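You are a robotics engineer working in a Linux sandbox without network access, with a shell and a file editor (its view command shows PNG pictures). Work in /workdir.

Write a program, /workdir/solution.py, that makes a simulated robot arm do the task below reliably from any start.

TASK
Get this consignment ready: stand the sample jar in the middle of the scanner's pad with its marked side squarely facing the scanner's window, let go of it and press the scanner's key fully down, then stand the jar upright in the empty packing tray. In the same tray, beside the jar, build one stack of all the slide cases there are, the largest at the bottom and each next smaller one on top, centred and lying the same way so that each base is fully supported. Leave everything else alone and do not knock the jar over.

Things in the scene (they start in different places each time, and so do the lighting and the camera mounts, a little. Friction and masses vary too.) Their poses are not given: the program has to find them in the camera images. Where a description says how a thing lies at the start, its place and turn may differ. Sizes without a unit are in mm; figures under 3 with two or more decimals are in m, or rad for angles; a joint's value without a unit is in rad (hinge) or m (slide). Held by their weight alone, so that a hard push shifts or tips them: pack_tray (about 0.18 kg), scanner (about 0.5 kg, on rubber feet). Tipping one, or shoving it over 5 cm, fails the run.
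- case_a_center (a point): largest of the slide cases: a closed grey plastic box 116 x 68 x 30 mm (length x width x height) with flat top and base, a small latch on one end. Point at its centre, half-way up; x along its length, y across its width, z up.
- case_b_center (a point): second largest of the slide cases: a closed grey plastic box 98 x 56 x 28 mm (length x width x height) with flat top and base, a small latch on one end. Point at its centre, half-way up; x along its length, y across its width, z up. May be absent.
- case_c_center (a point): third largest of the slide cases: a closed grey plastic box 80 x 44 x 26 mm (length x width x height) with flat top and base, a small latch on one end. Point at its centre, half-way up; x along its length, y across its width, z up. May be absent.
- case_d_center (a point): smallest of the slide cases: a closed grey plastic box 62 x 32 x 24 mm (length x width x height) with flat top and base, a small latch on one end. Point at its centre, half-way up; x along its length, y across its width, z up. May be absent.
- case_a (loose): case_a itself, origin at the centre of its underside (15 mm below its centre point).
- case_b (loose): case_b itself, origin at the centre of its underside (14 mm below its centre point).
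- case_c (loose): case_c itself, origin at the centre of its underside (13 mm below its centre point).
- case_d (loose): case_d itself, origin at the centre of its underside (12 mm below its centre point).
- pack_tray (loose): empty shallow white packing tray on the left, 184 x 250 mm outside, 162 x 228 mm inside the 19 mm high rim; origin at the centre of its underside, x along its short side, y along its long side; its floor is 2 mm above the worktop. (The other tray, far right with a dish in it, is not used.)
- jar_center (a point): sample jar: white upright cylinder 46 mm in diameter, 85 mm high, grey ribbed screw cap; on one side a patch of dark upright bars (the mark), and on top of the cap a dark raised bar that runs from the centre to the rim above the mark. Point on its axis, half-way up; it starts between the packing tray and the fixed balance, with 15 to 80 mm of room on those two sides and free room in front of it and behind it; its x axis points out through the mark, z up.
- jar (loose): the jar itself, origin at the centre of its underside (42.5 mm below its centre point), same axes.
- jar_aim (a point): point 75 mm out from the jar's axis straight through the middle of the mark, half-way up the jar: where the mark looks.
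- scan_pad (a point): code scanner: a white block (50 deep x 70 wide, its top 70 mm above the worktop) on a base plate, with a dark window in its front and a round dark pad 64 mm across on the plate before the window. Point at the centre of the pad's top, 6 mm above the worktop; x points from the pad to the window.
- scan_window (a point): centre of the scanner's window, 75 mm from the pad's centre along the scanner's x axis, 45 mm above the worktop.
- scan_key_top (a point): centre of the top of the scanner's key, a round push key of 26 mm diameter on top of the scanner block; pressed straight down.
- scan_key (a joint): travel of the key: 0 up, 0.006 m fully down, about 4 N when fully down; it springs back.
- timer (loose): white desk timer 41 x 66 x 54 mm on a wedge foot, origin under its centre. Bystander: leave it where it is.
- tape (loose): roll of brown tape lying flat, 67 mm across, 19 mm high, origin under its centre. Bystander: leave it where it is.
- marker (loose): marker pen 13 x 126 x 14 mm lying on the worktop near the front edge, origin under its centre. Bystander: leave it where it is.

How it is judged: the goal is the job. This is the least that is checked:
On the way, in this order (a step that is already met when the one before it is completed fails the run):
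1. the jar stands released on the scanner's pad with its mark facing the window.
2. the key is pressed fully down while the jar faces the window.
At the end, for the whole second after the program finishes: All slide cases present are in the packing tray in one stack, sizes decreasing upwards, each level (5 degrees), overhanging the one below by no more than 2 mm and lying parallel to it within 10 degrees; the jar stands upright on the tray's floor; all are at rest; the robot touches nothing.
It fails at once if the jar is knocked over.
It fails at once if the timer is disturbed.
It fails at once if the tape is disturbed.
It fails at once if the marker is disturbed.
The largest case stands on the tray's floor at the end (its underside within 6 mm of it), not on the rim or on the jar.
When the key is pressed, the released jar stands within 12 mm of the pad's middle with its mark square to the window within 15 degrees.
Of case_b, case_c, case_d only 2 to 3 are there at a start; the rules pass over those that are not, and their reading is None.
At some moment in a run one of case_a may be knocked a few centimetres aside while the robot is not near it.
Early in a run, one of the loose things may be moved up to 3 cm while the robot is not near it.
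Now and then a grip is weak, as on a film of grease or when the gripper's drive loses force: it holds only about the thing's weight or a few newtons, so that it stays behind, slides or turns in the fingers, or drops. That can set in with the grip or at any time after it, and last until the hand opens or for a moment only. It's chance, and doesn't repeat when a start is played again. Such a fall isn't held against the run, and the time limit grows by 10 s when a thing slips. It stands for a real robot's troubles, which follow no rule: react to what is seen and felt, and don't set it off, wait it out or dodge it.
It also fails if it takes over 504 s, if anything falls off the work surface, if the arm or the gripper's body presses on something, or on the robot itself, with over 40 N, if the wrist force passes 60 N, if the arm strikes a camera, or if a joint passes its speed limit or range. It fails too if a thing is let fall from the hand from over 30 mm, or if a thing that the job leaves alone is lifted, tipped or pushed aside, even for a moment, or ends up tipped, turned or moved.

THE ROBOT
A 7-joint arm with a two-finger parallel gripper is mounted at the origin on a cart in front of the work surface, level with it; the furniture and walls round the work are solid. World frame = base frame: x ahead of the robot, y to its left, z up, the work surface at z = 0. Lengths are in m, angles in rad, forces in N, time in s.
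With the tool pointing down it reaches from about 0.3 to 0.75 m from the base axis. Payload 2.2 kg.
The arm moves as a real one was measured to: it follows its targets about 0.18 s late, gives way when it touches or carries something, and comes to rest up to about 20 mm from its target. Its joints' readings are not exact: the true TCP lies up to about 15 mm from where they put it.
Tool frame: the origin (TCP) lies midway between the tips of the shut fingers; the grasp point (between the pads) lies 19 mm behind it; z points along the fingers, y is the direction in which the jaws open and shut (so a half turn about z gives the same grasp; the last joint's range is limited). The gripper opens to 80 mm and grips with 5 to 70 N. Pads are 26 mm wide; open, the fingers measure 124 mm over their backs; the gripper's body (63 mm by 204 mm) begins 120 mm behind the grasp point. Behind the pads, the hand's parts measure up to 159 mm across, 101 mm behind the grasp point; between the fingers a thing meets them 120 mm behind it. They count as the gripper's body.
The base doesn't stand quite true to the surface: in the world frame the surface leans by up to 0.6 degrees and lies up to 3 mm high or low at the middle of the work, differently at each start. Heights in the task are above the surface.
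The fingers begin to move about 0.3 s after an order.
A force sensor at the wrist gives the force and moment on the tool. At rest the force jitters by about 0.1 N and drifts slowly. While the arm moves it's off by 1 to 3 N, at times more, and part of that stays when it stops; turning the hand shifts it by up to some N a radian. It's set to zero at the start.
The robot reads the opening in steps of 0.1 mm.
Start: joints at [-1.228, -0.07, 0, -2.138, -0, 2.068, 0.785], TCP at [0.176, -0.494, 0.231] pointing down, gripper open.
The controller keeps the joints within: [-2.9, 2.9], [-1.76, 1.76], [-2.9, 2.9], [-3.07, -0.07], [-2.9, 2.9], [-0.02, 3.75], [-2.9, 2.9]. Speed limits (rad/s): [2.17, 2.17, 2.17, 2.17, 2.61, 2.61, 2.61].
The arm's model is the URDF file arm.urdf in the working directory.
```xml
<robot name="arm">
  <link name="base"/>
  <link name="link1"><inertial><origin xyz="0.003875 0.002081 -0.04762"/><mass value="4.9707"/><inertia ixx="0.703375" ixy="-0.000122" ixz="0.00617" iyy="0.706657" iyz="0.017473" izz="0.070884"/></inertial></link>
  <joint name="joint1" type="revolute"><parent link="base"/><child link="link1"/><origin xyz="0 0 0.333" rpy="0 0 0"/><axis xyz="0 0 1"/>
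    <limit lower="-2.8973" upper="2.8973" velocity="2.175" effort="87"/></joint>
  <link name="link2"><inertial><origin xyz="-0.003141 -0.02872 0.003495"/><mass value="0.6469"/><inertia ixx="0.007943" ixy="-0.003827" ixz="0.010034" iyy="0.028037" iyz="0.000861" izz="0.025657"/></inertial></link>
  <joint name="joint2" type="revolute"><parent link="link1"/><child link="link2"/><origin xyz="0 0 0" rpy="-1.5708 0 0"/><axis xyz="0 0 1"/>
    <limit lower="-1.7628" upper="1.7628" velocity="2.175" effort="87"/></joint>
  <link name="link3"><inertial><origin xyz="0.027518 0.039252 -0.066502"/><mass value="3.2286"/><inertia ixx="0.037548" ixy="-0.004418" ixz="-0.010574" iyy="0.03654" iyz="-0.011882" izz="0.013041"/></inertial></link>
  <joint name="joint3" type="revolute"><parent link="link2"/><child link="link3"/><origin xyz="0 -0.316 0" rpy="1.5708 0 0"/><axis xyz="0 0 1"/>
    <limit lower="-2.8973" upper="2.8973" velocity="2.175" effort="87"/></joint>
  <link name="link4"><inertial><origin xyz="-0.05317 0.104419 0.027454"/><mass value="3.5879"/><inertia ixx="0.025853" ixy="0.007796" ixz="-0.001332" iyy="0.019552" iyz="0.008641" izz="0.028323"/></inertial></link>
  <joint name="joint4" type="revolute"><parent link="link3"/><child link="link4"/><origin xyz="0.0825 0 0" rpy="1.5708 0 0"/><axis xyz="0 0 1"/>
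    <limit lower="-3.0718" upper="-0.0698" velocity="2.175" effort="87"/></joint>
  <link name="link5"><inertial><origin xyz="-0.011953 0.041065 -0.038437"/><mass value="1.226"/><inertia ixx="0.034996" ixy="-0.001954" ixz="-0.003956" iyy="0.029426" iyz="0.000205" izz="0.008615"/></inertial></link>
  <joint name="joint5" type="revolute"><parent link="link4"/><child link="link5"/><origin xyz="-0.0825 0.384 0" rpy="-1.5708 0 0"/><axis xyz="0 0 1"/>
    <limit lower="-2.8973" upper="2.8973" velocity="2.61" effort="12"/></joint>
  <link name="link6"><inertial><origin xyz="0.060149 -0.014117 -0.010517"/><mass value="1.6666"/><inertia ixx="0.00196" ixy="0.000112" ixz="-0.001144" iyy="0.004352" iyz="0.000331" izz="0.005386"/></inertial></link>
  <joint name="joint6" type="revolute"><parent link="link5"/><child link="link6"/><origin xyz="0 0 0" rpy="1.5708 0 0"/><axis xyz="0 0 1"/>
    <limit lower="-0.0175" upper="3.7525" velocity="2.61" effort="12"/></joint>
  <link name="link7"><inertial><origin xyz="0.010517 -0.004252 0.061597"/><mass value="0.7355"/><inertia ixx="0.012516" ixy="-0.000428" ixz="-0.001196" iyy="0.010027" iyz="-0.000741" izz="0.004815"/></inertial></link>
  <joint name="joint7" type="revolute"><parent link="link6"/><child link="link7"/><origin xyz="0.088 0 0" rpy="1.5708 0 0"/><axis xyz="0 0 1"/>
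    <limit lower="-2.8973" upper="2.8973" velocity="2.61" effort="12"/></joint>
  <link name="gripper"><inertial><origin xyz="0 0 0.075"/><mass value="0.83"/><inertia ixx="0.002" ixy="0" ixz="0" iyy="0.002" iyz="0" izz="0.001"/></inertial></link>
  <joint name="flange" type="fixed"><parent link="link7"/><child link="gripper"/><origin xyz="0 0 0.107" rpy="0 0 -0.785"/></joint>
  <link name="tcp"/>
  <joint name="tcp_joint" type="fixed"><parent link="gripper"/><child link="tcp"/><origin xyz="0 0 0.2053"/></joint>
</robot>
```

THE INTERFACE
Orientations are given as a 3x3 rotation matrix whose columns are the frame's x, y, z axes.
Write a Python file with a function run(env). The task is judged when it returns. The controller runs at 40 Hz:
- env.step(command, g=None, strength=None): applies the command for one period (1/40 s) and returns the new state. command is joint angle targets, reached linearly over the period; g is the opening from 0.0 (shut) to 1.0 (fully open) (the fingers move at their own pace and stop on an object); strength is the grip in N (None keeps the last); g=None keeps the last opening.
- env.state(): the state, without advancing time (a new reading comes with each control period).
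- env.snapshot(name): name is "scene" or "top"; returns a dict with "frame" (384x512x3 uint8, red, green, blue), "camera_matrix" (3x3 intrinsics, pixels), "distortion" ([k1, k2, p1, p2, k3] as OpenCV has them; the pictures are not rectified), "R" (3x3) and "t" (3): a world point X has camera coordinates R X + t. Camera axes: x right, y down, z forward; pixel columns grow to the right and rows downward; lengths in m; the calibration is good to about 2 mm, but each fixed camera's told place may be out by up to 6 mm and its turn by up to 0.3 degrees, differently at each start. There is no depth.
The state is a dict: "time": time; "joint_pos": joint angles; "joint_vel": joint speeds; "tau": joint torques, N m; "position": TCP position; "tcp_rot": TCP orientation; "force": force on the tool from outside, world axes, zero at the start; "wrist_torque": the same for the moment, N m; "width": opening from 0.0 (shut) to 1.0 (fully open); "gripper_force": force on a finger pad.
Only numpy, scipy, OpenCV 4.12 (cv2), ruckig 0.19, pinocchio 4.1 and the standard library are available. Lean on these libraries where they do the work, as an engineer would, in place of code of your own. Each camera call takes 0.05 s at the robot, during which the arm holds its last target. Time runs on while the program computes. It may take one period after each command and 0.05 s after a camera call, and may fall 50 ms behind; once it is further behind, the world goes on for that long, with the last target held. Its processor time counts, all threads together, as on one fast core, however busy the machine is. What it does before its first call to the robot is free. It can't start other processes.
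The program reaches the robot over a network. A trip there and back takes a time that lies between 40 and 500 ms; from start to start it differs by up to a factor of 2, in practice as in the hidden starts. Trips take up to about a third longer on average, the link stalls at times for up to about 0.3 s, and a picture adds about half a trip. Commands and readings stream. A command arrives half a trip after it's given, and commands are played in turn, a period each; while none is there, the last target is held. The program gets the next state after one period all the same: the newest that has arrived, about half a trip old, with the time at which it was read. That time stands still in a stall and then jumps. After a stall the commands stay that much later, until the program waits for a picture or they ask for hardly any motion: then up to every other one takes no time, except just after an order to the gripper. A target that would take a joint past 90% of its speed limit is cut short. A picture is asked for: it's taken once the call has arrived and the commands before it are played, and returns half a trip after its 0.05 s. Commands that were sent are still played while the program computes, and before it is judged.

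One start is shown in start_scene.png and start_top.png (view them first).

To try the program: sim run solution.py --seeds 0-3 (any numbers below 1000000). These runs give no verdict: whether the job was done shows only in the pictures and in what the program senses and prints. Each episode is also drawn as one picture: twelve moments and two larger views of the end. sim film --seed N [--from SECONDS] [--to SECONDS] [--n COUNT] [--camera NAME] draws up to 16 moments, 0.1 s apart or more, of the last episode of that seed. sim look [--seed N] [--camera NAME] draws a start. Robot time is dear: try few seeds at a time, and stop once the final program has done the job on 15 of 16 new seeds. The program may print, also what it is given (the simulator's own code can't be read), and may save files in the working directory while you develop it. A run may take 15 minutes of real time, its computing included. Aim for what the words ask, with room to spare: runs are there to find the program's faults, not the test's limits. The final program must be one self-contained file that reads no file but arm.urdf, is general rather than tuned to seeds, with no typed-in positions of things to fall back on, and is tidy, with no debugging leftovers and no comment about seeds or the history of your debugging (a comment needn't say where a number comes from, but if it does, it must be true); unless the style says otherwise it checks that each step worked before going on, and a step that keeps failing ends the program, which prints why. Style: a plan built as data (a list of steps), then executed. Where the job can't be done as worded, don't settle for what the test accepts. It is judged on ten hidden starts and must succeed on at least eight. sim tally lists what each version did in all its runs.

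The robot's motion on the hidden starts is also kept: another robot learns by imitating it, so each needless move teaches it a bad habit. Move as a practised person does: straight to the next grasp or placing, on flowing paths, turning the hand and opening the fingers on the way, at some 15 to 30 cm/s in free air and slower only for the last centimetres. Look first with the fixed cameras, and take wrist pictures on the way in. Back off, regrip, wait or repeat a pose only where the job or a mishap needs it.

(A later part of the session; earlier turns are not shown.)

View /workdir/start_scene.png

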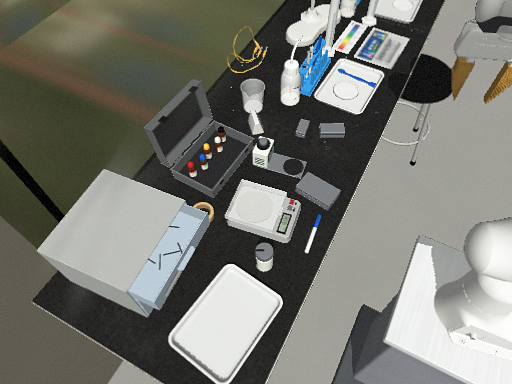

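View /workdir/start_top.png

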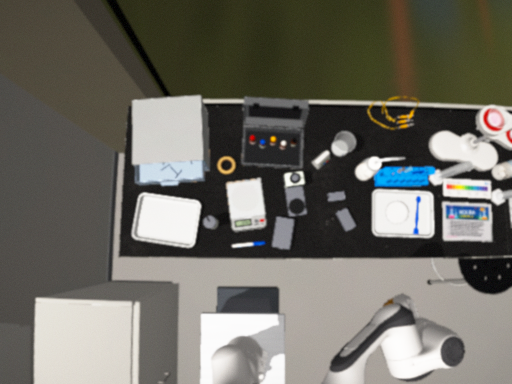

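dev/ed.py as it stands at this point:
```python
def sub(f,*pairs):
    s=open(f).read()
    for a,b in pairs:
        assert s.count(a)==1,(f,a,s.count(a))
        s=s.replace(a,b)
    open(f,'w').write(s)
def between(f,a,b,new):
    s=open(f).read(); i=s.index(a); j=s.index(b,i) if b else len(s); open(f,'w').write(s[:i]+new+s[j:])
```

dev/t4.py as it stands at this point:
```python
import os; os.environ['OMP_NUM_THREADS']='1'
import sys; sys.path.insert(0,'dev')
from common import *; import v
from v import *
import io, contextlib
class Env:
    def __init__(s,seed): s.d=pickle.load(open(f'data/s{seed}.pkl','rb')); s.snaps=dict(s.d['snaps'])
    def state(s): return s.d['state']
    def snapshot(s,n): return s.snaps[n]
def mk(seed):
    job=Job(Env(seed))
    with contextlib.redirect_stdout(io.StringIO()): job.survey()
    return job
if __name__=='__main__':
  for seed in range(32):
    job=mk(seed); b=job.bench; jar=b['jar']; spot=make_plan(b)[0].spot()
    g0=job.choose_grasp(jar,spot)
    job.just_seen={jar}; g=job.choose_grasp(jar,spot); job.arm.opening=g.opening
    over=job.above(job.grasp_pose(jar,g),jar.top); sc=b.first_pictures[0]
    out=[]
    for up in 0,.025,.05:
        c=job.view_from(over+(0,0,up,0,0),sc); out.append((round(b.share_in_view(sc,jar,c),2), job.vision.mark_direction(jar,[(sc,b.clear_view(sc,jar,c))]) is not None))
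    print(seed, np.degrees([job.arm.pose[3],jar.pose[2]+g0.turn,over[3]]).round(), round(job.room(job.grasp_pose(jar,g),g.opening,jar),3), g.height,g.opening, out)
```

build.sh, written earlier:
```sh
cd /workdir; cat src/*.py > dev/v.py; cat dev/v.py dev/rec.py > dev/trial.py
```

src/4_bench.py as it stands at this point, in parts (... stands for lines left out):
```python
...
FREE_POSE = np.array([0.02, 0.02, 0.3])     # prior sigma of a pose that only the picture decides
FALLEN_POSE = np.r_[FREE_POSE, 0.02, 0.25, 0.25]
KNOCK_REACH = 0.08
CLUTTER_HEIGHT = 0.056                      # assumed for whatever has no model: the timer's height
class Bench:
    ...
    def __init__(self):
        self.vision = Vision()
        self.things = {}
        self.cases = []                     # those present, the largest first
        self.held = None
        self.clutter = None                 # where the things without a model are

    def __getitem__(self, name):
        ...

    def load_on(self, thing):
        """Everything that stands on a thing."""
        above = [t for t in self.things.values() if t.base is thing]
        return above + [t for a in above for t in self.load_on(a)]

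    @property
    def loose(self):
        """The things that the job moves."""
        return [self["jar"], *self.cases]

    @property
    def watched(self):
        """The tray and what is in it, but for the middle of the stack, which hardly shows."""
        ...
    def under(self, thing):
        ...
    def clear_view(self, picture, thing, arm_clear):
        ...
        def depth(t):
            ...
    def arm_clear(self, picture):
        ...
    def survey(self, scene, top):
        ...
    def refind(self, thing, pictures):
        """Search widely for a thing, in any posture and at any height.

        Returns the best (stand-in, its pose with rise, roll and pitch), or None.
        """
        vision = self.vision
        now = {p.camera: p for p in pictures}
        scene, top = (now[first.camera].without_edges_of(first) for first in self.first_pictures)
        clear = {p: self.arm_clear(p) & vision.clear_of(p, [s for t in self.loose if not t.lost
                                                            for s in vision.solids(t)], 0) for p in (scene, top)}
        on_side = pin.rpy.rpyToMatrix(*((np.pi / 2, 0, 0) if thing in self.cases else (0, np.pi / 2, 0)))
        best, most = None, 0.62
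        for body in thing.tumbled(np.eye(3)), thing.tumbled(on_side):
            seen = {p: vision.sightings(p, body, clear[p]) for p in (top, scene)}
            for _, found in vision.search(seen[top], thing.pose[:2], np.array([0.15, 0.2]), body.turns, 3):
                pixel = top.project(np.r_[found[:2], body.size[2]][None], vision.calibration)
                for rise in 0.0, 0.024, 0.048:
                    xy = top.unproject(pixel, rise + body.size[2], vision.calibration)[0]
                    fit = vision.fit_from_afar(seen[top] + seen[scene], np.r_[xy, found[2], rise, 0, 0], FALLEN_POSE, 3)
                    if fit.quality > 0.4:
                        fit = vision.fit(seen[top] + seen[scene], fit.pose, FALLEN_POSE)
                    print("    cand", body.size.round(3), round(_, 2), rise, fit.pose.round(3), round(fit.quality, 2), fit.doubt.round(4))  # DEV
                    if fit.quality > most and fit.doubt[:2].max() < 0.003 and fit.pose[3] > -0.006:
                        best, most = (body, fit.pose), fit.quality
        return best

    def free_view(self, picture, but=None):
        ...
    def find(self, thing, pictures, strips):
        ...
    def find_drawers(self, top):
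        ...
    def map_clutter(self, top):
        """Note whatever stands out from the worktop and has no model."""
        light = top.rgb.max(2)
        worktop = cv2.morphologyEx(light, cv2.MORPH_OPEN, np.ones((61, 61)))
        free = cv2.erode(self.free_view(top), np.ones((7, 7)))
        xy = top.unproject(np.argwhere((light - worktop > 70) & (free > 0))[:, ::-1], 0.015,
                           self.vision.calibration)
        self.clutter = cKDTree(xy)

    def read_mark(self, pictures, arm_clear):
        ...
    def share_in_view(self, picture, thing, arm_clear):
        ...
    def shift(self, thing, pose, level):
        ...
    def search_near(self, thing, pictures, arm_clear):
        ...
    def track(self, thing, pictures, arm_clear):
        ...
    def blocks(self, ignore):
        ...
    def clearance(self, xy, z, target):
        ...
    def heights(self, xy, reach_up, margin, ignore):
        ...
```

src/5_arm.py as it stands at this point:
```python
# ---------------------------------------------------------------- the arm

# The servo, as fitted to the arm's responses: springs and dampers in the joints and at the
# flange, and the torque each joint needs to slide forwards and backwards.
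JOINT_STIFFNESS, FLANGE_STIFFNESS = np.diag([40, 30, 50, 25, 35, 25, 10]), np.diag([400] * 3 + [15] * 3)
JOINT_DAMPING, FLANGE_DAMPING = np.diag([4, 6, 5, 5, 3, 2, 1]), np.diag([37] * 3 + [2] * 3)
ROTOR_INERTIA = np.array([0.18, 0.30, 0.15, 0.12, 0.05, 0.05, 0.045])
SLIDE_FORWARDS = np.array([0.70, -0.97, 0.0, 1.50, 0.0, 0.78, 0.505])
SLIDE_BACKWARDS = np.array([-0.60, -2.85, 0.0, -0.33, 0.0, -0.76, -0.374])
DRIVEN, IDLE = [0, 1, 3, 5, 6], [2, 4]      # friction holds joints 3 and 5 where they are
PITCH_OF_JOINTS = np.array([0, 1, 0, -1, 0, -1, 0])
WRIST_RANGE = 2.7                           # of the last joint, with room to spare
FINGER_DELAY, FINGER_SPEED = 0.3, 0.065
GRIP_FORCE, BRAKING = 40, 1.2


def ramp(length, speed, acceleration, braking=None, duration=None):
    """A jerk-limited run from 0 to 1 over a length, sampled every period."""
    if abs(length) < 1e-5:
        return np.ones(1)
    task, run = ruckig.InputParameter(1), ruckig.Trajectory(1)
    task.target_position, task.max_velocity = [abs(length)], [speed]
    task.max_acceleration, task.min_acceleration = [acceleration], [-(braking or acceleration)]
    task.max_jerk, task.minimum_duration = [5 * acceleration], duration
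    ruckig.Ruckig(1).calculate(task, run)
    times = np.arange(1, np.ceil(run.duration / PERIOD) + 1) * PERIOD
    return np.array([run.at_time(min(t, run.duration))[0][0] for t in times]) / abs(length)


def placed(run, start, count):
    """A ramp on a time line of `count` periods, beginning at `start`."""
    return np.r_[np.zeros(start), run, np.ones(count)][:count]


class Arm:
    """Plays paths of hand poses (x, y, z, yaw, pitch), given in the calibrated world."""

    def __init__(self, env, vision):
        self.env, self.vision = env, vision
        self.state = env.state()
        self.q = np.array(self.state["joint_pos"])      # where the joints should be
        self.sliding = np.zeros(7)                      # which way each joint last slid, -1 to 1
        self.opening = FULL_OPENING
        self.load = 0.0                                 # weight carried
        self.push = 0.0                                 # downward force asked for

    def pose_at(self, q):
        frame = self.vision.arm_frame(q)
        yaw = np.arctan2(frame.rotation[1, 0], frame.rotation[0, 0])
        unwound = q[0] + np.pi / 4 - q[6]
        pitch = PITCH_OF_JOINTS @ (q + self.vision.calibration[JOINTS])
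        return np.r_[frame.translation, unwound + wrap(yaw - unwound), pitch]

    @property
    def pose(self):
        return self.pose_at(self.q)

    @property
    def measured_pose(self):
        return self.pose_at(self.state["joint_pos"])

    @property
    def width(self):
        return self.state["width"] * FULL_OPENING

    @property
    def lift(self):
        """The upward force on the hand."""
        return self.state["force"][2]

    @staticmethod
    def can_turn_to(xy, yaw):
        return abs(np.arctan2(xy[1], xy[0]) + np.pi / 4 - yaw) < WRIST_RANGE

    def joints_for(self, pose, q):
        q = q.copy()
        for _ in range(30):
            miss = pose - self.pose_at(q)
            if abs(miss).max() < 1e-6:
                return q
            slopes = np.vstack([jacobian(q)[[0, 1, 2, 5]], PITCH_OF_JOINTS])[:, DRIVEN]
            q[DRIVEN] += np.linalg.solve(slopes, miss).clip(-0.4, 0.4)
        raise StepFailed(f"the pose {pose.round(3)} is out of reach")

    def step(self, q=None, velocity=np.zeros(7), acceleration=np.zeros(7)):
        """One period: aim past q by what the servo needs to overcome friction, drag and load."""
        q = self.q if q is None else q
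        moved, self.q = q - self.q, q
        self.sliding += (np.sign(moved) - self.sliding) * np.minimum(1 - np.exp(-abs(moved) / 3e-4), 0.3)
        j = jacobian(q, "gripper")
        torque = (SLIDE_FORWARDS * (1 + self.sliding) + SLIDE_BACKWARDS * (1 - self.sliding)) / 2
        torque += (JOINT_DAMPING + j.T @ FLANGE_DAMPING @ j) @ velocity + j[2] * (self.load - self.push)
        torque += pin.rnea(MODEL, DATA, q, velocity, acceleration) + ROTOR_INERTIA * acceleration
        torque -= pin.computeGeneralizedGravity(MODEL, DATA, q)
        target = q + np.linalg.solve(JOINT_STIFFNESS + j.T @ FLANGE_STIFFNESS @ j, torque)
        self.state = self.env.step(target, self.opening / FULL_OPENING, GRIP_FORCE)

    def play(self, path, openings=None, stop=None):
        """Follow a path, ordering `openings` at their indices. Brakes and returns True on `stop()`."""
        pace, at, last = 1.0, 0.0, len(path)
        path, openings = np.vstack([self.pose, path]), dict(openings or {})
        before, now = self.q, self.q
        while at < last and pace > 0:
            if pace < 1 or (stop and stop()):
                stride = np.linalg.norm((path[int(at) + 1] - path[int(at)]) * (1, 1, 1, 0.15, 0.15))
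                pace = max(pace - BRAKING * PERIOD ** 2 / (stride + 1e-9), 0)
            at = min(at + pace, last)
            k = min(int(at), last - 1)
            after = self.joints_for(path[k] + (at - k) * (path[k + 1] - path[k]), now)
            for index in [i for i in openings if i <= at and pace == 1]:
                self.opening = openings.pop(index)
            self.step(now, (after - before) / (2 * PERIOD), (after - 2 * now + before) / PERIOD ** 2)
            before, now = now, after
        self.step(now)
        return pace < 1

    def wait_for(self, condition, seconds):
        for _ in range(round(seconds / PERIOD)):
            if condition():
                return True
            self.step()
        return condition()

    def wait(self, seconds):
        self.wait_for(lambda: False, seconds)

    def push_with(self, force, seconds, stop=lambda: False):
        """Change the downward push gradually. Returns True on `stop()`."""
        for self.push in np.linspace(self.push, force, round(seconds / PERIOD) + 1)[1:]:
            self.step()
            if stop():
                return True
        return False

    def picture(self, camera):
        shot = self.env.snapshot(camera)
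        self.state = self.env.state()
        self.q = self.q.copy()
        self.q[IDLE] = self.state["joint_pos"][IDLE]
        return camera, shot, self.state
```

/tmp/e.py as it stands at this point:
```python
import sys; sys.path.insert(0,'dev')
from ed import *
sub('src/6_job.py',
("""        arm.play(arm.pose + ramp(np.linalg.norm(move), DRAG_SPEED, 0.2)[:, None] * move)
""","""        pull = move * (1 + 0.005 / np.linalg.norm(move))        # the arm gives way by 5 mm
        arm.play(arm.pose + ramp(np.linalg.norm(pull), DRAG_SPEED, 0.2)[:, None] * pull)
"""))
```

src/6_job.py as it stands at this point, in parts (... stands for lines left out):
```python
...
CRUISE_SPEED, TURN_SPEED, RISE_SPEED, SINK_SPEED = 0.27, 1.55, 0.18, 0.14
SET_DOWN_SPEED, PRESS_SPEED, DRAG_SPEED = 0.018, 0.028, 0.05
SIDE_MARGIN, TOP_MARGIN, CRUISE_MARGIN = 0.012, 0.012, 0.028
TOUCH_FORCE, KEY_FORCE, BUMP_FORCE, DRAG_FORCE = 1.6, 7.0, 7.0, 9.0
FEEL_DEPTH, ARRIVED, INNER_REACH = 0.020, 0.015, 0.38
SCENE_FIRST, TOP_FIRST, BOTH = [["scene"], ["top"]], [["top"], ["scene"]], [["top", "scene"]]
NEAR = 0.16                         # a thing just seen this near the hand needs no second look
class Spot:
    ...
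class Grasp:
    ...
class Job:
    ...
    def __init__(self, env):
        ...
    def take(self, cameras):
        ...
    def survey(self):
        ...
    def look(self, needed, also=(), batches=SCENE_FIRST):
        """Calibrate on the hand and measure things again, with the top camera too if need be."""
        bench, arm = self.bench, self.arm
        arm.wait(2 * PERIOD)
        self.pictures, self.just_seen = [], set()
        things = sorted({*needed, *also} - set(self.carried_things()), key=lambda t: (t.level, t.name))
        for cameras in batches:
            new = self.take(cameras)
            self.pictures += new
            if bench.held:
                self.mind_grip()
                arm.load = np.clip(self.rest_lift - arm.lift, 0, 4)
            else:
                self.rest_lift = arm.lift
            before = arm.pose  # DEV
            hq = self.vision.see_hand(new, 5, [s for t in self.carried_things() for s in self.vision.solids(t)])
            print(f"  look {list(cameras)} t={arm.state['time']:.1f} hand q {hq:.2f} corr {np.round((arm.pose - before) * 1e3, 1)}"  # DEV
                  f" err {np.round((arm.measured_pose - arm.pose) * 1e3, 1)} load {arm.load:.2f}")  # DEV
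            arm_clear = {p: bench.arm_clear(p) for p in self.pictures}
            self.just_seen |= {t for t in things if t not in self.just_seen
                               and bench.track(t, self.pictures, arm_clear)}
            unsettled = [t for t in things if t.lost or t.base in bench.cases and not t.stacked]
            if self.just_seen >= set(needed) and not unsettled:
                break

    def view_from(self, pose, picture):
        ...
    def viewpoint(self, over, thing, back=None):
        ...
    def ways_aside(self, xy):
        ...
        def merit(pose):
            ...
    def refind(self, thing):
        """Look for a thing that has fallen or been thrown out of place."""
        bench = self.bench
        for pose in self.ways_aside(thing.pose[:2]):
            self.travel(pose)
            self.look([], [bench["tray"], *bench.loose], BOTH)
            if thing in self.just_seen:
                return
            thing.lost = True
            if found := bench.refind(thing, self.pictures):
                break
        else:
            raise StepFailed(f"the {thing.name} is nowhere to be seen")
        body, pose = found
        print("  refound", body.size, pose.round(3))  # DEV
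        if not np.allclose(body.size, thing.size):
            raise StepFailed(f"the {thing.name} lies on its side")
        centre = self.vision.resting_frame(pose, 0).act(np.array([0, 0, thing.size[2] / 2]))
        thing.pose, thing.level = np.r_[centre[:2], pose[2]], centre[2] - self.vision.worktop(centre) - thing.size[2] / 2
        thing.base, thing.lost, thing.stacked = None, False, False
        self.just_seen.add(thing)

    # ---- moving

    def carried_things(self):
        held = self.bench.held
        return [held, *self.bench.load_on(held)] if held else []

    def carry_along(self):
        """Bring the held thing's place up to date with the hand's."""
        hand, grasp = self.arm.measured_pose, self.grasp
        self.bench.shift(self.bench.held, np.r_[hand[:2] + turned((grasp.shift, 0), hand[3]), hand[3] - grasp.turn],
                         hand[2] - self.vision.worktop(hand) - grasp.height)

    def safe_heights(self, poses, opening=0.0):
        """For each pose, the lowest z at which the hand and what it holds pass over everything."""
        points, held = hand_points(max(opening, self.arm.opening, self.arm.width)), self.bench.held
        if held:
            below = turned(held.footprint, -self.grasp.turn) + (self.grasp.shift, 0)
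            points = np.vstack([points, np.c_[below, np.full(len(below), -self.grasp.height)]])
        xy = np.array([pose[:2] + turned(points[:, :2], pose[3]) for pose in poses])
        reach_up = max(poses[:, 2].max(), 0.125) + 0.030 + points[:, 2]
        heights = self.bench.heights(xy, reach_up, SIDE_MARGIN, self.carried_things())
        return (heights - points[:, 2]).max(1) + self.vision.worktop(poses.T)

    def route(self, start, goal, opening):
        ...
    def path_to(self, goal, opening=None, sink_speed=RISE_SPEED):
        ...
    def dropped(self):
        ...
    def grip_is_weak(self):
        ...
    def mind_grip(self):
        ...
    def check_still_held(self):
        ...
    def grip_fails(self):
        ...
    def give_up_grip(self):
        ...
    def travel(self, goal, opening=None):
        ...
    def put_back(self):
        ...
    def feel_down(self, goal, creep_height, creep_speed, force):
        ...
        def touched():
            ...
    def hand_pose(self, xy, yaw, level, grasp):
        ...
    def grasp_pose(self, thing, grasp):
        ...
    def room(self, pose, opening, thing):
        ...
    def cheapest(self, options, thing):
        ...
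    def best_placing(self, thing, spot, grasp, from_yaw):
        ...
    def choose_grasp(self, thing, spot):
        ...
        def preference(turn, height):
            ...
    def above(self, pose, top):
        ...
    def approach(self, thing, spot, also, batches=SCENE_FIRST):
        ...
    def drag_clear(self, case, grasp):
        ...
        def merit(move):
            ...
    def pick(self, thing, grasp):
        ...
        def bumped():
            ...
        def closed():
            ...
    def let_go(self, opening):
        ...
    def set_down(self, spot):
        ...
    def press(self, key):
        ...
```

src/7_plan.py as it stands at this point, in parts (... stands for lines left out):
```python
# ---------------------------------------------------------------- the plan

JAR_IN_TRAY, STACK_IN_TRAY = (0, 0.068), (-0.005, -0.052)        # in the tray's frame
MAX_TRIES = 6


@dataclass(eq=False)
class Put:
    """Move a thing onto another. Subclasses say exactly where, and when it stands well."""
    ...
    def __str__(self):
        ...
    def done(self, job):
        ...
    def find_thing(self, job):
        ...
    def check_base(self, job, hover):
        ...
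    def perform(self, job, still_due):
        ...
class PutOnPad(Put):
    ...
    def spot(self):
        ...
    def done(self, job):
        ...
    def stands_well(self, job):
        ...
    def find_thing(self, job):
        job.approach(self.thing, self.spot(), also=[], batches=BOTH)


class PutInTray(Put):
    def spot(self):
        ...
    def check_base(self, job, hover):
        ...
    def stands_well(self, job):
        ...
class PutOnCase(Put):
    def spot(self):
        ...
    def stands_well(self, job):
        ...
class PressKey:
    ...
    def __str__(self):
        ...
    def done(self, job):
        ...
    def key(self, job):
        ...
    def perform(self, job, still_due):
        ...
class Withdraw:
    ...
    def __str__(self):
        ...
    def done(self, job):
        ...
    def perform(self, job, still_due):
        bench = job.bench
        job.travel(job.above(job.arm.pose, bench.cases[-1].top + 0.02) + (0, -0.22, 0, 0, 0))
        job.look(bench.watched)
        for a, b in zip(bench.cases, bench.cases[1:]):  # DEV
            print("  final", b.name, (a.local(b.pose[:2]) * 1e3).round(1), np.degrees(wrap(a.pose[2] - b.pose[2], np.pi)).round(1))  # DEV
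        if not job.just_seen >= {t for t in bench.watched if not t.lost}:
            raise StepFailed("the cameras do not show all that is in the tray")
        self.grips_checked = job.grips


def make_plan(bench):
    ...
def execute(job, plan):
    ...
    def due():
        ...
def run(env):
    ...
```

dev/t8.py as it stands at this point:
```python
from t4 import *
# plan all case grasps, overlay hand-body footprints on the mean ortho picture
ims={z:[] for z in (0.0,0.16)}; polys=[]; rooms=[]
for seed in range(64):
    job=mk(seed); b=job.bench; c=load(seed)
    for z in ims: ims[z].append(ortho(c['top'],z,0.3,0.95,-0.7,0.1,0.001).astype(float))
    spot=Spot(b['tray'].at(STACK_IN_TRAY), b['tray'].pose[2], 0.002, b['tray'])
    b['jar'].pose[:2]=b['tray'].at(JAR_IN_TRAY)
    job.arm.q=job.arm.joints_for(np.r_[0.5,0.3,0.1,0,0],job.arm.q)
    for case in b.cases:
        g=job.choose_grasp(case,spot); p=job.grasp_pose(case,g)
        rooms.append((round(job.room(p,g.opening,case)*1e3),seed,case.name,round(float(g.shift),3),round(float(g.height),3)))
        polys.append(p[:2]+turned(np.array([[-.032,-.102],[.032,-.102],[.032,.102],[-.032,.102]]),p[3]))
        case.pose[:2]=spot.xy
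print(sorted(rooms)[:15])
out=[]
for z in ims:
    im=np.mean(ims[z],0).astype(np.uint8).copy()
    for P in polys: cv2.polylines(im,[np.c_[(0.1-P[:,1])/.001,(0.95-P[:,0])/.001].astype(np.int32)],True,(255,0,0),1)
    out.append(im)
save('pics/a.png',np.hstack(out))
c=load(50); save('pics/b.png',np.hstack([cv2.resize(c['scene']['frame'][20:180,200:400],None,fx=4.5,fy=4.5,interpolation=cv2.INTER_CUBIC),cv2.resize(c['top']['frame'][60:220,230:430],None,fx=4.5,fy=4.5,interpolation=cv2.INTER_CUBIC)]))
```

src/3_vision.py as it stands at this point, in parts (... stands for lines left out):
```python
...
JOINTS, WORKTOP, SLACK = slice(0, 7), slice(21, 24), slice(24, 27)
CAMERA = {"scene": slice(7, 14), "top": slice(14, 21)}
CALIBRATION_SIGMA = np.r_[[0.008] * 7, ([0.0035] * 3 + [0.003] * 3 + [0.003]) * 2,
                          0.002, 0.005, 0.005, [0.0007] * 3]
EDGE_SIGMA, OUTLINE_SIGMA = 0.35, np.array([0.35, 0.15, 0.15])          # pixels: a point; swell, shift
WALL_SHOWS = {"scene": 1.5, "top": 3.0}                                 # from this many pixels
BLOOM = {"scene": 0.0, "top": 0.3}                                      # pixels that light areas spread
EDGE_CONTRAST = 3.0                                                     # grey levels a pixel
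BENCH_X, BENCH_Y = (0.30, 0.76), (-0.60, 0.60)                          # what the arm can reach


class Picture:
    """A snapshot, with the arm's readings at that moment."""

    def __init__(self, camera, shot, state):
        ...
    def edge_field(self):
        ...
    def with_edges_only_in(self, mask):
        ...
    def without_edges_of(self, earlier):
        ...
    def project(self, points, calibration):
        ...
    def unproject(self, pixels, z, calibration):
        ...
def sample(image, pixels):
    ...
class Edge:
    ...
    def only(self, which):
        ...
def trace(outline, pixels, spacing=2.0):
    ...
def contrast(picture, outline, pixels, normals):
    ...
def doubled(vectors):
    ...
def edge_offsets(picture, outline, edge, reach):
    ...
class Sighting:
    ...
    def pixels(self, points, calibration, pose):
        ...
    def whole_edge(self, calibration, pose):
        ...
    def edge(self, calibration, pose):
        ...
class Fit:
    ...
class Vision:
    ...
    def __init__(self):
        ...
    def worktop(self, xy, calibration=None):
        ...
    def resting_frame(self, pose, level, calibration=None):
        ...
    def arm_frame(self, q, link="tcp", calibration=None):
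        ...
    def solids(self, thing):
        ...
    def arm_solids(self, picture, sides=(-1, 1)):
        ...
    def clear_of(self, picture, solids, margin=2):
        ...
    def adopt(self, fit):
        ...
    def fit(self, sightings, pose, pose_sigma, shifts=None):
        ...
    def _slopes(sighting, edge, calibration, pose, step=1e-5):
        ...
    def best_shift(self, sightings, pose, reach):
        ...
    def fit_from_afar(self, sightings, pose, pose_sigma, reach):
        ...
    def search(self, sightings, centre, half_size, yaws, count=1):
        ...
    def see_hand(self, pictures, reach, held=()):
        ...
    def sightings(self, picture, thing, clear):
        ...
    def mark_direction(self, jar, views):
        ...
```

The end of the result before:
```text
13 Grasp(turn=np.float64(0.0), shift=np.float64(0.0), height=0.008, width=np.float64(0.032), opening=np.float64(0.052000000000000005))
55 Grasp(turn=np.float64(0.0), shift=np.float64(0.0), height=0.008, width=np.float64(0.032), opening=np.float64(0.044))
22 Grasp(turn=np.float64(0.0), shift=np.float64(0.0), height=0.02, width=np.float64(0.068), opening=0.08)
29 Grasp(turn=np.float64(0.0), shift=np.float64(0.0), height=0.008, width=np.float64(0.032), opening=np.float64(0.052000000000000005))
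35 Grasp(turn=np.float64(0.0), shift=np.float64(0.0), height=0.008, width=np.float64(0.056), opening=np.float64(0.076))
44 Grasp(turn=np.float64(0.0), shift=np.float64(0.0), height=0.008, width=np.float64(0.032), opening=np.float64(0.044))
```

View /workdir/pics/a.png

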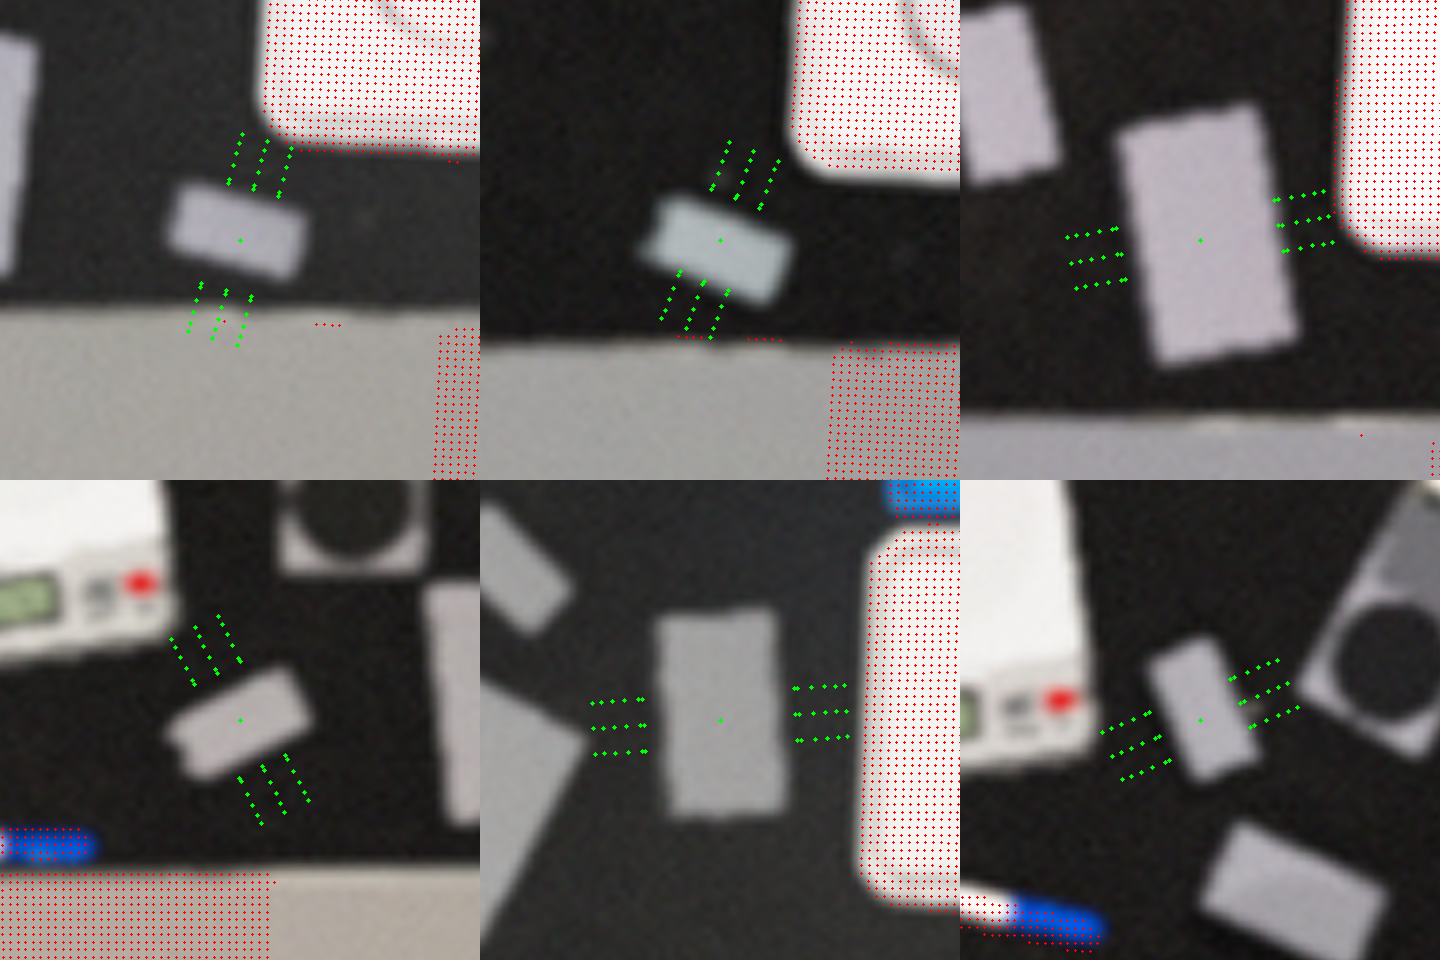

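```bash
cd /workdir; cat > /tmp/e.py <<'EOF'
import sys; sys.path.insert(0,'dev')
from ed import *
sub('src/4_bench.py',
("""        xy = top.unproject(np.argwhere((light - worktop > 70) & (free > 0))[:, ::-1], 0.015,
                           self.vision.calibration)
        self.clutter = cKDTree(xy)
""","""        spots = cv2.morphologyEx(free * (light - worktop > 70), cv2.MORPH_OPEN, np.ones((3, 3)))
        self.clutter = cKDTree(top.unproject(np.argwhere(spots)[:, ::-1], 0.015, self.vision.calibration))
"""),
("""                    fit = vision.fit_from_afar(seen[top] + seen[scene], np.r_[xy, found[2], rise, 0, 0], FALLEN_POSE, 3)
                    if fit.quality > 0.4:
                        fit = vision.fit(seen[top] + seen[scene], fit.pose, FALLEN_POSE)
""","""                    fit = vision.fit_from_afar(both, np.r_[xy, found[2], rise, 0, 0], FALLEN_POSE, 3)
                    if fit.quality > 0.4:
                        fit = vision.fit(both, fit.pose, FALLEN_POSE)
"""),
("""            seen = {p: vision.sightings(p, body, clear[p]) for p in (top, scene)}
            for _, found in vision.search(seen[top], thing""","""            from_top = vision.sightings(top, body, clear[top])
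            both = from_top + vision.sightings(scene, body, clear[scene])
            for _, found in vision.search(from_top, thing"""),
("""        clear = {p: self.arm_clear(p) & vision.clear_of(p, [s for t in self.loose if not t.lost
                                                            for s in vision.solids(t)], 0) for p in (scene, top)}
""","""        others = [solid for t in self.loose if not t.lost for solid in vision.solids(t)]
        clear = {p: self.arm_clear(p) & vision.clear_of(p, others, 0) for p in (scene, top)}
"""))
sub('src/5_arm.py',("""# The servo, as fitted to the arm's responses: springs and dampers in the joints and at the
# flange, and the torque each joint needs to slide forwards and backwards.""","""# A model of the servo: springs and dampers in the joints and at the flange, and the torque
# each joint needs to slide forwards and backwards."""))
sub('src/6_job.py',("gives way by 5 mm","gives way by about 5 mm"),
("""            hq = self.vision.see_hand(new, 5, [s for t in self.carried_things() for s in self.vision.solids(t)])
""","""            self.vision.see_hand(new, 5, [s for t in self.carried_things() for s in self.vision.solids(t)])
"""),(" hand q {hq:.2f}",""),
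("""        thing.pose, thing.level = np.r_[centre[:2], pose[2]], centre[2] - self.vision.worktop(centre) - thing.size[2] / 2
""","""        thing.pose = np.r_[centre[:2], pose[2]]
        thing.level = centre[2] - self.vision.worktop(centre) - thing.size[2] / 2
"""))
sub('src/7_plan.py',("also=[], batches=BOTH","also=[self.base, *job.bench.watched], batches=BOTH"))
EOF
python3 /tmp/e.py; cat >> build.sh <<'EOF'
grep -v '# DEV$' dev/v.py > dev/final.py
EOF
sh build.sh; cat > dev/lint.py <<'EOF'
import ast,re,sys
s=open('dev/final.py').read(); t=ast.parse(s)
names=set()
for n in ast.walk(t):
    if isinstance(n,(ast.FunctionDef,ast.ClassDef)): names.add(n.name)
    if isinstance(n,ast.Name) and isinstance(n.ctx,ast.Store): names.add(n.id)
    if isinstance(n,ast.Attribute) and isinstance(n.ctx,ast.Store): names.add(n.attr)
    if isinstance(n,ast.alias): names.add((n.asname or n.name))
print('once:',[n for n in names if len(re.findall(r'\b'+n+r'\b',s))<2])
for f in ast.walk(t):
    if isinstance(f,ast.FunctionDef):
        st={n.id for n in ast.walk(f) if isinstance(n,ast.Name) and isinstance(n.ctx,ast.Store)}|{a.arg for a in f.args.args}
        ld={n.id for n in ast.walk(f) if isinstance(n,ast.Name) and isinstance(n.ctx,ast.Load)}
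        if st-ld-{'_','self'}: print(f.name,st-ld)
print('long:',[(i+1,len(l)) for i,l in enumerate(s.split('\n')) if len(l)>116]); print(s.count('\n'),'lines', 'DEV' in s, re.findall(r'print\(.*',s))
EOF
python3 dev/lint.py; python3 dev/t8.py;  cat > dev/t10.py <<'EOF'
from t4 import *
out=[]
for seed in range(0,64,4):
    job=mk(seed); b=job.bench; r=0.001
    im=ortho(load(seed)['top'],0.015,.33,.55,-.25,.2,r).copy()[:220,:450]
    P=b.clutter.data
    for u in np.c_[(.2-P[:,1])/r,(.55-P[:,0])/r].astype(int): cv2.circle(im,tuple(map(int,u)),1,(255,0,0),-1)
    out.append(im)
save('pics/a.png',np.vstack([np.hstack(out[i:i+4]) for i in range(0,16,4)]))
EOF
python3 dev/t10.py
```

View /workdir/pics/a.png

```text
once: ['__getitem__', 'BENCH_Y', 'max_jerk', 'min_acceleration', 'minimum_duration', 'target_position', 'max_acceleration', 'max_velocity']
stands_well {'job'}
stands_well {'job'}
done {'job'}
perform {'still_due'}
long: [(1249, 117), (1523, 117)]
1619 lines False ['print(self):', 'print(f"{job.arm.state[\'time\']:5.1f} s  {step}")', 'print(f"         {failure}")', 'print(f"{job.arm.state[\'time\']:5.1f} s  done")', 'print(f"stopped: {failure}")']
[(8, 22, 'case_a', 0.0, 0.02), (9, 24, 'case_b', 0.02, 0.008), (9, 29, 'case_d', 0.0, 0.008), (9, 35, 'case_b', 0.0, 0.008), (9, 42, 'case_b', 0.0, 0.019), (9, 44, 'case_d', 0.0, 0.008), (9, 53, 'case_a', 0.0, 0.008), (10, 13, 'case_d', -0.012, 0.008), (10, 40, 'case_b', 0.02, 0.008), (11, 13, 'case_b', 0.0, 0.008), (11, 46, 'case_a', 0.0, 0.008), (11, 55, 'case_d', 0.0, 0.008), (12, 3, 'case_b', 0.0, 0.008), (12, 8, 'case_d', 0.0, 0.008), (12, 19, 'case_b', 0.0, 0.008)]
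```

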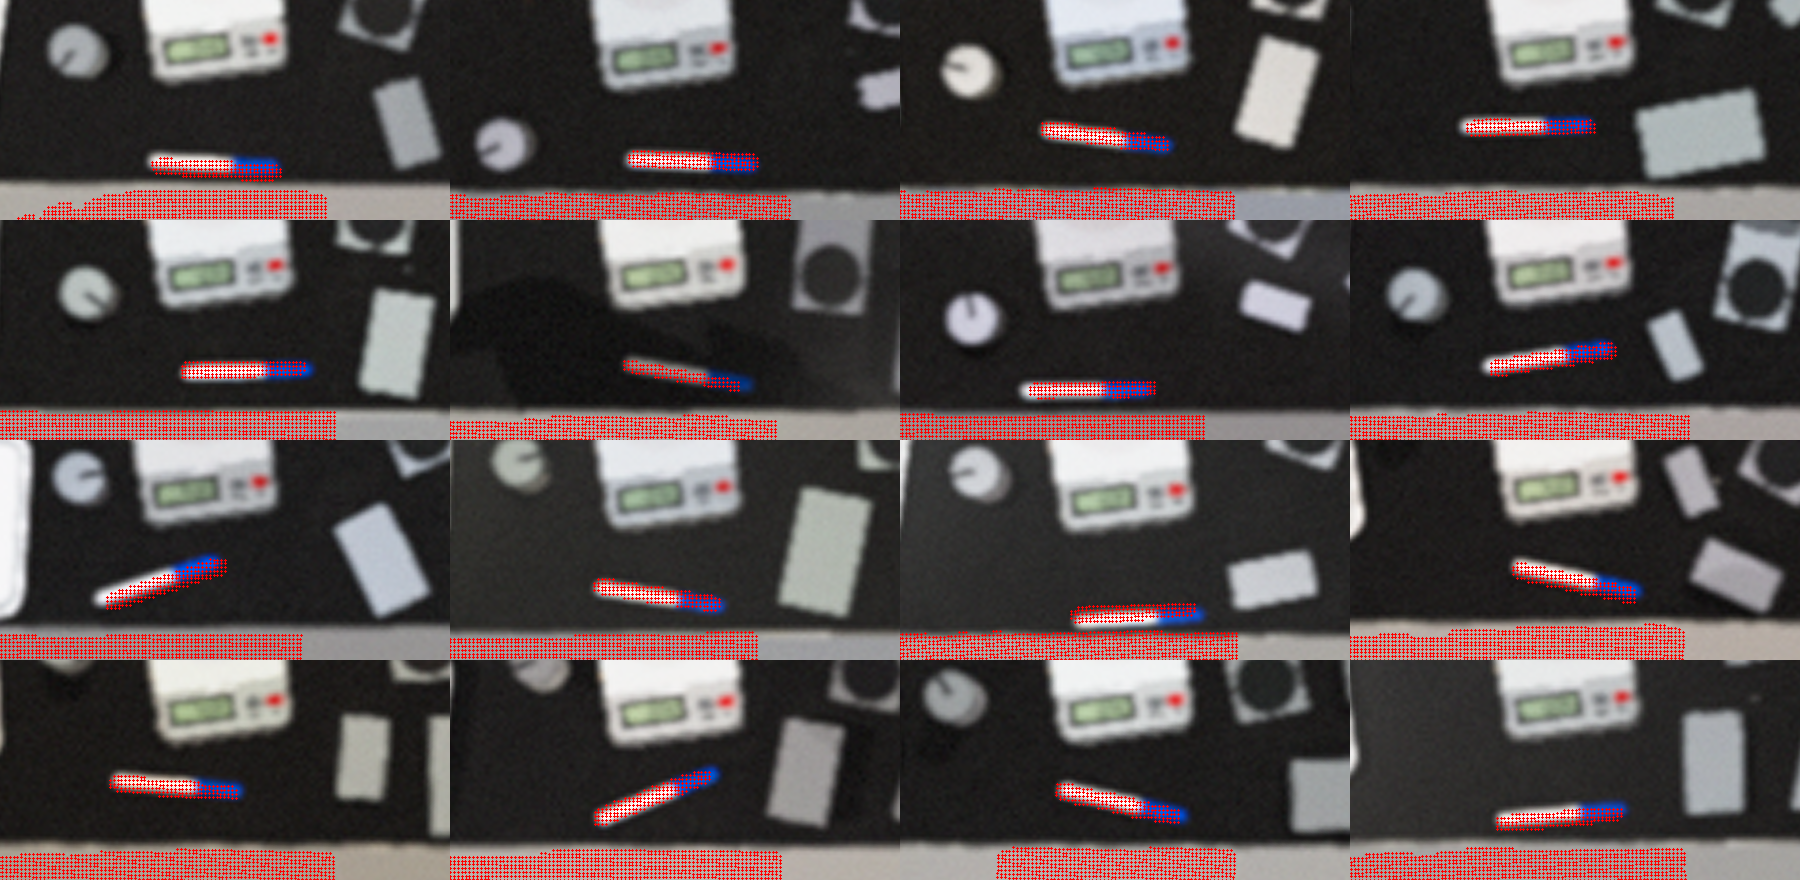

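```bash
cd /workdir; cat > /tmp/e.py <<'EOF'
import sys; sys.path.insert(0,'dev')
from ed import *
sub('src/4_bench.py',
("""        self.clutter = cKDTree(top.unproject(np.argwhere(spots)[:, ::-1], 0.015, self.vision.calibration))
""",'''        self.clutter_pixels = np.argwhere(spots)[:, ::-1]
        self.place_clutter(top)

    def place_clutter(self, top):
        self.clutter = cKDTree(top.unproject(self.clutter_pixels, 0.015, self.vision.calibration))

    def recalibrate(self, pictures):
        """Calibrate on the hand. What is on the worktop keeps its place in the top camera's view."""
        vision, top = self.vision, self.first_pictures[1]
        standing = [t for t in self.things.values() if t.base is None and t is not self.held]
        pixels = top.project(np.array([(*t.pose[:2], vision.worktop(t.pose) + t.top) for t in standing]),
                             vision.calibration)
        vision.see_hand(pictures, 5, [solid for t in self.in_hand for solid in vision.solids(t)])
        for t, pixel in zip(standing, pixels):
            xy = top.unproject(pixel, vision.worktop(t.pose) + t.top, vision.calibration)[0]
            self.shift(t, np.r_[xy, t.pose[2]], t.level)
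        self.place_clutter(top)
'''),
("""        self.clutter = None                 # where the things without a model are
""","""        self.first_pictures = None          # from the scene camera and from the top one
        self.clutter_pixels = None          # where the top camera shows things that have no model
        self.clutter = None                 # and where that is in the world
"""),
("""    @property
    def loose(self):""",'''    @property
    def in_hand(self):
        return [self.held, *self.load_on(self.held)] if self.held else []

    @property
    def loose(self):'''))
sub('src/6_job.py',
("""            self.vision.see_hand(new, 5, [s for t in self.carried_things() for s in self.vision.solids(t)])
""","""            bench.recalibrate(new)
"""),
("""    def carried_things(self):
        held = self.bench.held
        return [held, *self.bench.load_on(held)] if held else []

""",""),
("set(self.carried_things())","set(bench.in_hand)"),("SIDE_MARGIN, self.carried_things())","SIDE_MARGIN, self.bench.in_hand)"))
sub('src/3_vision.py',("BENCH_X, BENCH_Y = (0.30, 0.76), (-0.60, 0.60)                          # what the arm can reach",
"BENCH_X = (0.30, 0.76)                                                  # what the arm can reach"))
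sub('src/7_plan.py',("""        job.travel(job.above(job.arm.pose, bench.cases[-1].top + 0.02) + (0, -0.22, 0, 0, 0))
""","""        beside = np.r_[bench["tray"].at(BESIDE_TRAY), job.arm.pose[2:]]
        job.travel(job.above(beside, bench.cases[-1].top + 0.02))
"""),
("JAR_IN_TRAY, STACK_IN_TRAY = (0, 0.068), (-0.005, -0.052)        # in the tray's frame","JAR_IN_TRAY, STACK_IN_TRAY, BESIDE_TRAY = (0, 0.068), (-0.005, -0.052), (-0.005, -0.27)     # in the tray's frame"))
EOF
python3 /tmp/e.py; sh build.sh; python3 dev/lint.py; python3 dev/replay.py run_49187_2138.pkl jar | grep -v cand | head -40; python3 dev/replay.py run_52111_2353.pkl jar | head -70
```

```text
once: ['max_acceleration', '__getitem__', 'max_velocity', 'target_position', 'minimum_duration', 'min_acceleration', 'max_jerk']
stands_well {'job'}
stands_well {'job'}
done {'job'}
perform {'still_due'}
long: [(1267, 117), (1541, 117)]
1638 lines False ['print(self):', 'print(f"{job.arm.state[\'time\']:5.1f} s  {step}")', 'print(f"         {failure}")', 'print(f"{job.arm.state[\'time\']:5.1f} s  done")', 'print(f"stopped: {failure}")']
    mark -146.7
  1.7 s  put the jar on the scanner
  look ['top', 'scene'] t=7.3 corr [-2.1  6.3 -1.1  7.6  0. ] err [-0.1 -0.8  0.1 -0.5  1.3] load 0.00
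   track jar share 0.74 q 0.79 0.79 doubt 0.4 moved [0.4 0.7 0.7]
    mark 2.5
   track scanner share 1.00 q 0.92 0.92 doubt 0.5 moved [0.9 0.1 0.1]
   track tray share 1.00 q 1.00 1.00 doubt 0.3 moved [0.7 2.6 0. ]
  pick jar shift 0.000 h 0.036 open 0.072 room 10
  gripped jar t=9.9 w 43.2 F 40.0 err [-3.000e-01 -0.000e+00  3.000e-01  2.625e+02 -1.000e-01] fz 1.0
  look ['scene'] t=12.9 corr [-0.6 -0.2 -0.2 -0.8  0.4] err [-8.  -0.3 -2.4 -9.4  6.2] load 1.38
   track scanner share 0.54 q 0.98 0.98 doubt 0.5 moved [-0.3  1.1 -0.7]
  set jar t=14.3 err [-0.7  0.3  2.  -8.4  2.9] ref -1.0 fz 4.2 room 33
 14.8 s  press the scanner's key
  look ['scene'] t=17.1 corr [ 0.5  0.1 -0.   0.   0. ] err [-1.3  0.3 -0.8 -9.3  3.5] load 0.00
   track scanner share 0.66 q 0.99 0.99 doubt 0.5 moved [0.  0.2 0. ]
   track tray share 1.00 q 1.00 1.00 doubt 0.4 moved [ 0.   0.1 -0. ]
   track jar share 1.00 q 0.98 0.98 doubt 0.5 moved [-0.1  0.9  0.1]
    mark -4.2
  on pad [-1.1  0.8] -4.7
  key travel 4.6 bottom -4.6 F 11.5
 19.3 s  put the jar on the tray
  pick jar shift 0.000 h 0.036 open 0.072 room 35
  gripped jar t=22.5 w 43.2 F 40.0 err [-0.9  0.8 -0.  -9.   3. ] fz 1.2
  look ['top'] t=26.2 corr [-0.3 -0.3 -1.1 -0.7  0.3] err [ -0.5  -1.7  -2.6 -10.1   3.9] load 1.32
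   track tray share 0.71 q 1.00 1.00 doubt 0.7 moved [ 0.1  0.  -0.1]
  set jar t=28.1 err [ -0.5  -1.9  -2.6 -10.2   3.6] ref -1.0 fz 9.0 room 21
 28.6 s  put the case_a on the tray
  look ['scene'] t=33.2 corr [-0.3  0.6  0.5 -0.9  0.5] err [-6.6 -0.8 -0.3  0.7  4. ] load 0.00
   track case_a share 0.75 q 0.89 0.89 doubt 0.5 moved [ 0.5 -0.4 -0.3]
   track case_b share 0.75 q 0.95 0.95 doubt 0.6 moved [ 0.2 -0.4 -0.3]
   track tray share 1.00 q 1.00 1.00 doubt 0.4 moved [-0.2 -0.2  0.1]
   track jar share 1.00 q 0.89 0.89 doubt 0.5 moved [-1.8  2.2  3.9]
    mark 1.5
  pick case_a shift 0.000 h 0.008 open 0.080 room 29
  gripped case_a t=34.9 w 65.4 F 40.0 err [-0.8  0.8  0.1  1.8  3.7] fz 0.1
         the case_a slipped out of the fingers
 38.0 s  put the case_a on the tray
  look ['top', 'scene'] t=41.6 corr [ 0.4  0.5  0.2 -0.1  0.2] err [-1.2  1.  -0.4  0.6  4.2] load 0.00
   track case_a share 1.00 q 0.51 0.76 doubt 0.3 moved [ 6.2 -8.4  5.9]
   track case_b share 1.00 q 0.95 0.95 doubt 0.4 moved [0.1 0.1 0.3]
    mark 50.7
  1.3 s  put the jar on the scanner
  look ['top', 'scene'] t=7.0 corr [-1.1  3.  -0.4  2.7  2.8] err [-0.6 -0.8  0.2 -0.6  2.6] load 0.00
   track jar share 1.00 q 0.86 0.86 doubt 0.4 moved [-0.   0.6 -7.9]
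    mark -3.0
   track scanner share 1.00 q 0.92 0.92 doubt 0.5 moved [0.1 0.6 0.2]
   track tray share 0.86 q 0.97 0.97 doubt 0.3 moved [-0.7  2.2  0. ]
  pick jar shift 0.000 h 0.036 open 0.072 room 23
  gripped jar t=9.2 w 43.2 F 40.0 err [-0.8  0.4  0.6  0.1  1.6] fz 0.4
  look ['scene'] t=12.5 corr [-0.5 -0.7  0.2 -0.2  0.1] err [-4.3  1.  -2.8  1.3  6.6] load 1.82
   track scanner share 0.78 q 0.90 0.90 doubt 0.6 moved [-0.2  0.3  0. ]
  set jar t=14.0 err [-0.5  0.2  2.9  4.4  1.2] ref -1.0 fz 12.3 room 17
 14.6 s  press the scanner's key
  look ['scene'] t=17.0 corr [-0.1 -0.1  0.  -0.2 -0.1] err [-1.2  0.5 -0.5  3.1  3.5] load 0.00
   track scanner share 0.63 q 0.87 0.87 doubt 0.6 moved [-0.1 -0.1  0.2]
   track tray share 0.85 q 1.00 1.00 doubt 0.4 moved [ 0.2  0.  -0. ]
   track jar share 1.00 q 0.93 0.93 doubt 0.5 moved [ 0.2 -1.4  8.5]
    mark -0.1
  on pad [-0.2 -1.1] -0.1
  key travel 5.1 bottom -2.7 F 10.5
 19.3 s  put the jar on the tray
  pick jar shift 0.000 h 0.036 open 0.072 room 17
  gripped jar t=22.9 w 43.2 F 40.0 err [-0.5  0.8  0.2  3.4  1.9] fz 0.9
  look ['top'] t=27.2 corr [ 0.3 -0.3 -0.7 -0.5  0.1] err [-1.2 -2.1 -3.6  2.3  6. ] load 1.68
   track tray share 0.72 q 0.90 0.90 doubt 0.7 moved [-0.3 -1.3 -0.1]
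  set jar t=29.2 err [-0.9 -2.  -2.3  2.   4.9] ref -1.0 fz 1.2 room 20
 29.7 s  put the case_a on the tray
  look ['scene'] t=33.8 corr [-0.1  0.1  0.2 -0.4  0.1] err [-2.1  0.4  1.   0.8 -0.9] load 0.00
   track case_a share 0.71 q 0.20 0.94 doubt 0.5 moved [  8.2 -35.4   8.1]
   track tray share 0.86 q 1.00 1.00 doubt 0.4 moved [0.4 1.2 0. ]
   track jar share 1.00 q 0.86 0.86 doubt 0.5 moved [-2.   2.2  0.7]
    mark -1.5
  pick case_a shift 0.012 h 0.008 open 0.080 room 12
  gripped case_a t=36.0 w 65.4 F 40.0 err [ 1.1  0.4  1.3  1.1 -1.3] fz -0.2
  set case_a t=40.1 err [ 0.1 -1.  -0.2 -0.6  2. ] ref -1.0 fz 2.0 room 14
 40.7 s  put the case_b on the case_a
  look ['scene'] t=45.2 corr [-0.6  0.  -0.9  1.5  0.2] err [-2.6  0.8 -0.2  0.9  1.4] load 0.00
   track case_b share 0.74 q 0.90 0.90 doubt 0.6 moved [0.  0.5 0.4]
   track tray share 0.85 q 1.00 1.00 doubt 0.4 moved [ 0. -0.  0.]
   track case_a share 1.00 q 0.98 0.98 doubt 0.7 moved [ 1.4  0.2 -0.8]
   track jar share 1.00 q 0.86 0.86 doubt 0.5 moved [-0.  -0.   2.2]
    mark -0.1
  pick case_b shift 0.000 h 0.008 open 0.076 room 49
  gripped case_b t=47.0 w 53.6 F 40.5 err [0.1 0.4 0.1 0.6 1.1] fz 1.2
  look ['scene'] t=51.3 corr [ 0.3  0.  -0.   0.1  0.1] err [-1.3 -1.2 -3.  -0.9  5.3] load 1.91
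   track case_a share 0.71 q 0.57 0.57 doubt 2.9 moved [ 2.1  0.4 -0.8]
  set case_b t=53.6 err [-0.7 -1.1 -2.5 -0.4  2.7] ref -1.0 fz 1.1 room 21
 54.1 s  put the case_d on the case_b
  look ['scene'] t=58.8 corr [-0.1  0.  -0.2 -0.3  0.1] err [-2.3  0.7  0.4  0.9  0.7] load 0.00
   track case_d share 0.56 q 0.88 0.88 doubt 0.7 moved [-0.5 -0.1 -0.4]
   track tray share 0.85 q 1.00 1.00 doubt 0.4 moved [ 0.1 -0.  -0. ]
   track case_a share 0.70 q 0.99 0.99 doubt 1.0 moved [ 2.   0.6 -0.7]
   track jar share 1.00 q 0.90 0.90 doubt 0.5 moved [-0.   0.   1.8]
    mark -0.3
   track case_b share 1.00 q 0.98 0.98 doubt 0.7 moved [ 1.6  0.2 -0.3]
  pick case_d shift 0.000 h 0.008 open 0.052 room 14
  gripped case_d t=60.7 w 29.7 F 40.0 err [0.4 0.1 0.5 3.9 0.1] fz 0.2
  look ['scene'] t=65.1 corr [-0.  -0.1  0.2  0.  -0. ] err [-0.  -0.9 -0.7 -0.7  1.3] load 0.00
   track case_a share 0.43 q 0.62 0.62 doubt 1.3 moved [ 2.4  0.6 -0.8]
   track case_b share 0.36 q 0.40 0.40 doubt 2.0 moved [ 4.4  9.2 11.2]
         nothing pushes back where the hand should meet something
 65.1 s  put the case_d on the case_b
  look ['scene'] t=71.6 corr [ 0.5  0.2 -0.4 -0.1 -0. ] err [ 1.366e+02  5.022e+02  8.010e+01 -2.647e+02  3.000e-01] load 0.00
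   track case_d share 0.00 q 0.00 0.00 doubt 20.0 moved [0. 0. 0.]
   track tray share 0.85 q 1.00 1.00 doubt 0.4 moved [ 0.1  0.1 -0. ]
   track case_a share 0.70 q 0.99 0.99 doubt 1.0 moved [ 2.   0.6 -0.6]
   track jar share 1.00 q 0.88 0.88 doubt 0.5 moved [0.  0.  1.4]
    mark -0.1
   track case_b share 1.00 q 0.89 0.89 doubt 0.7 moved [ 1.6  0.1 -0.4]
end EOFError()
```

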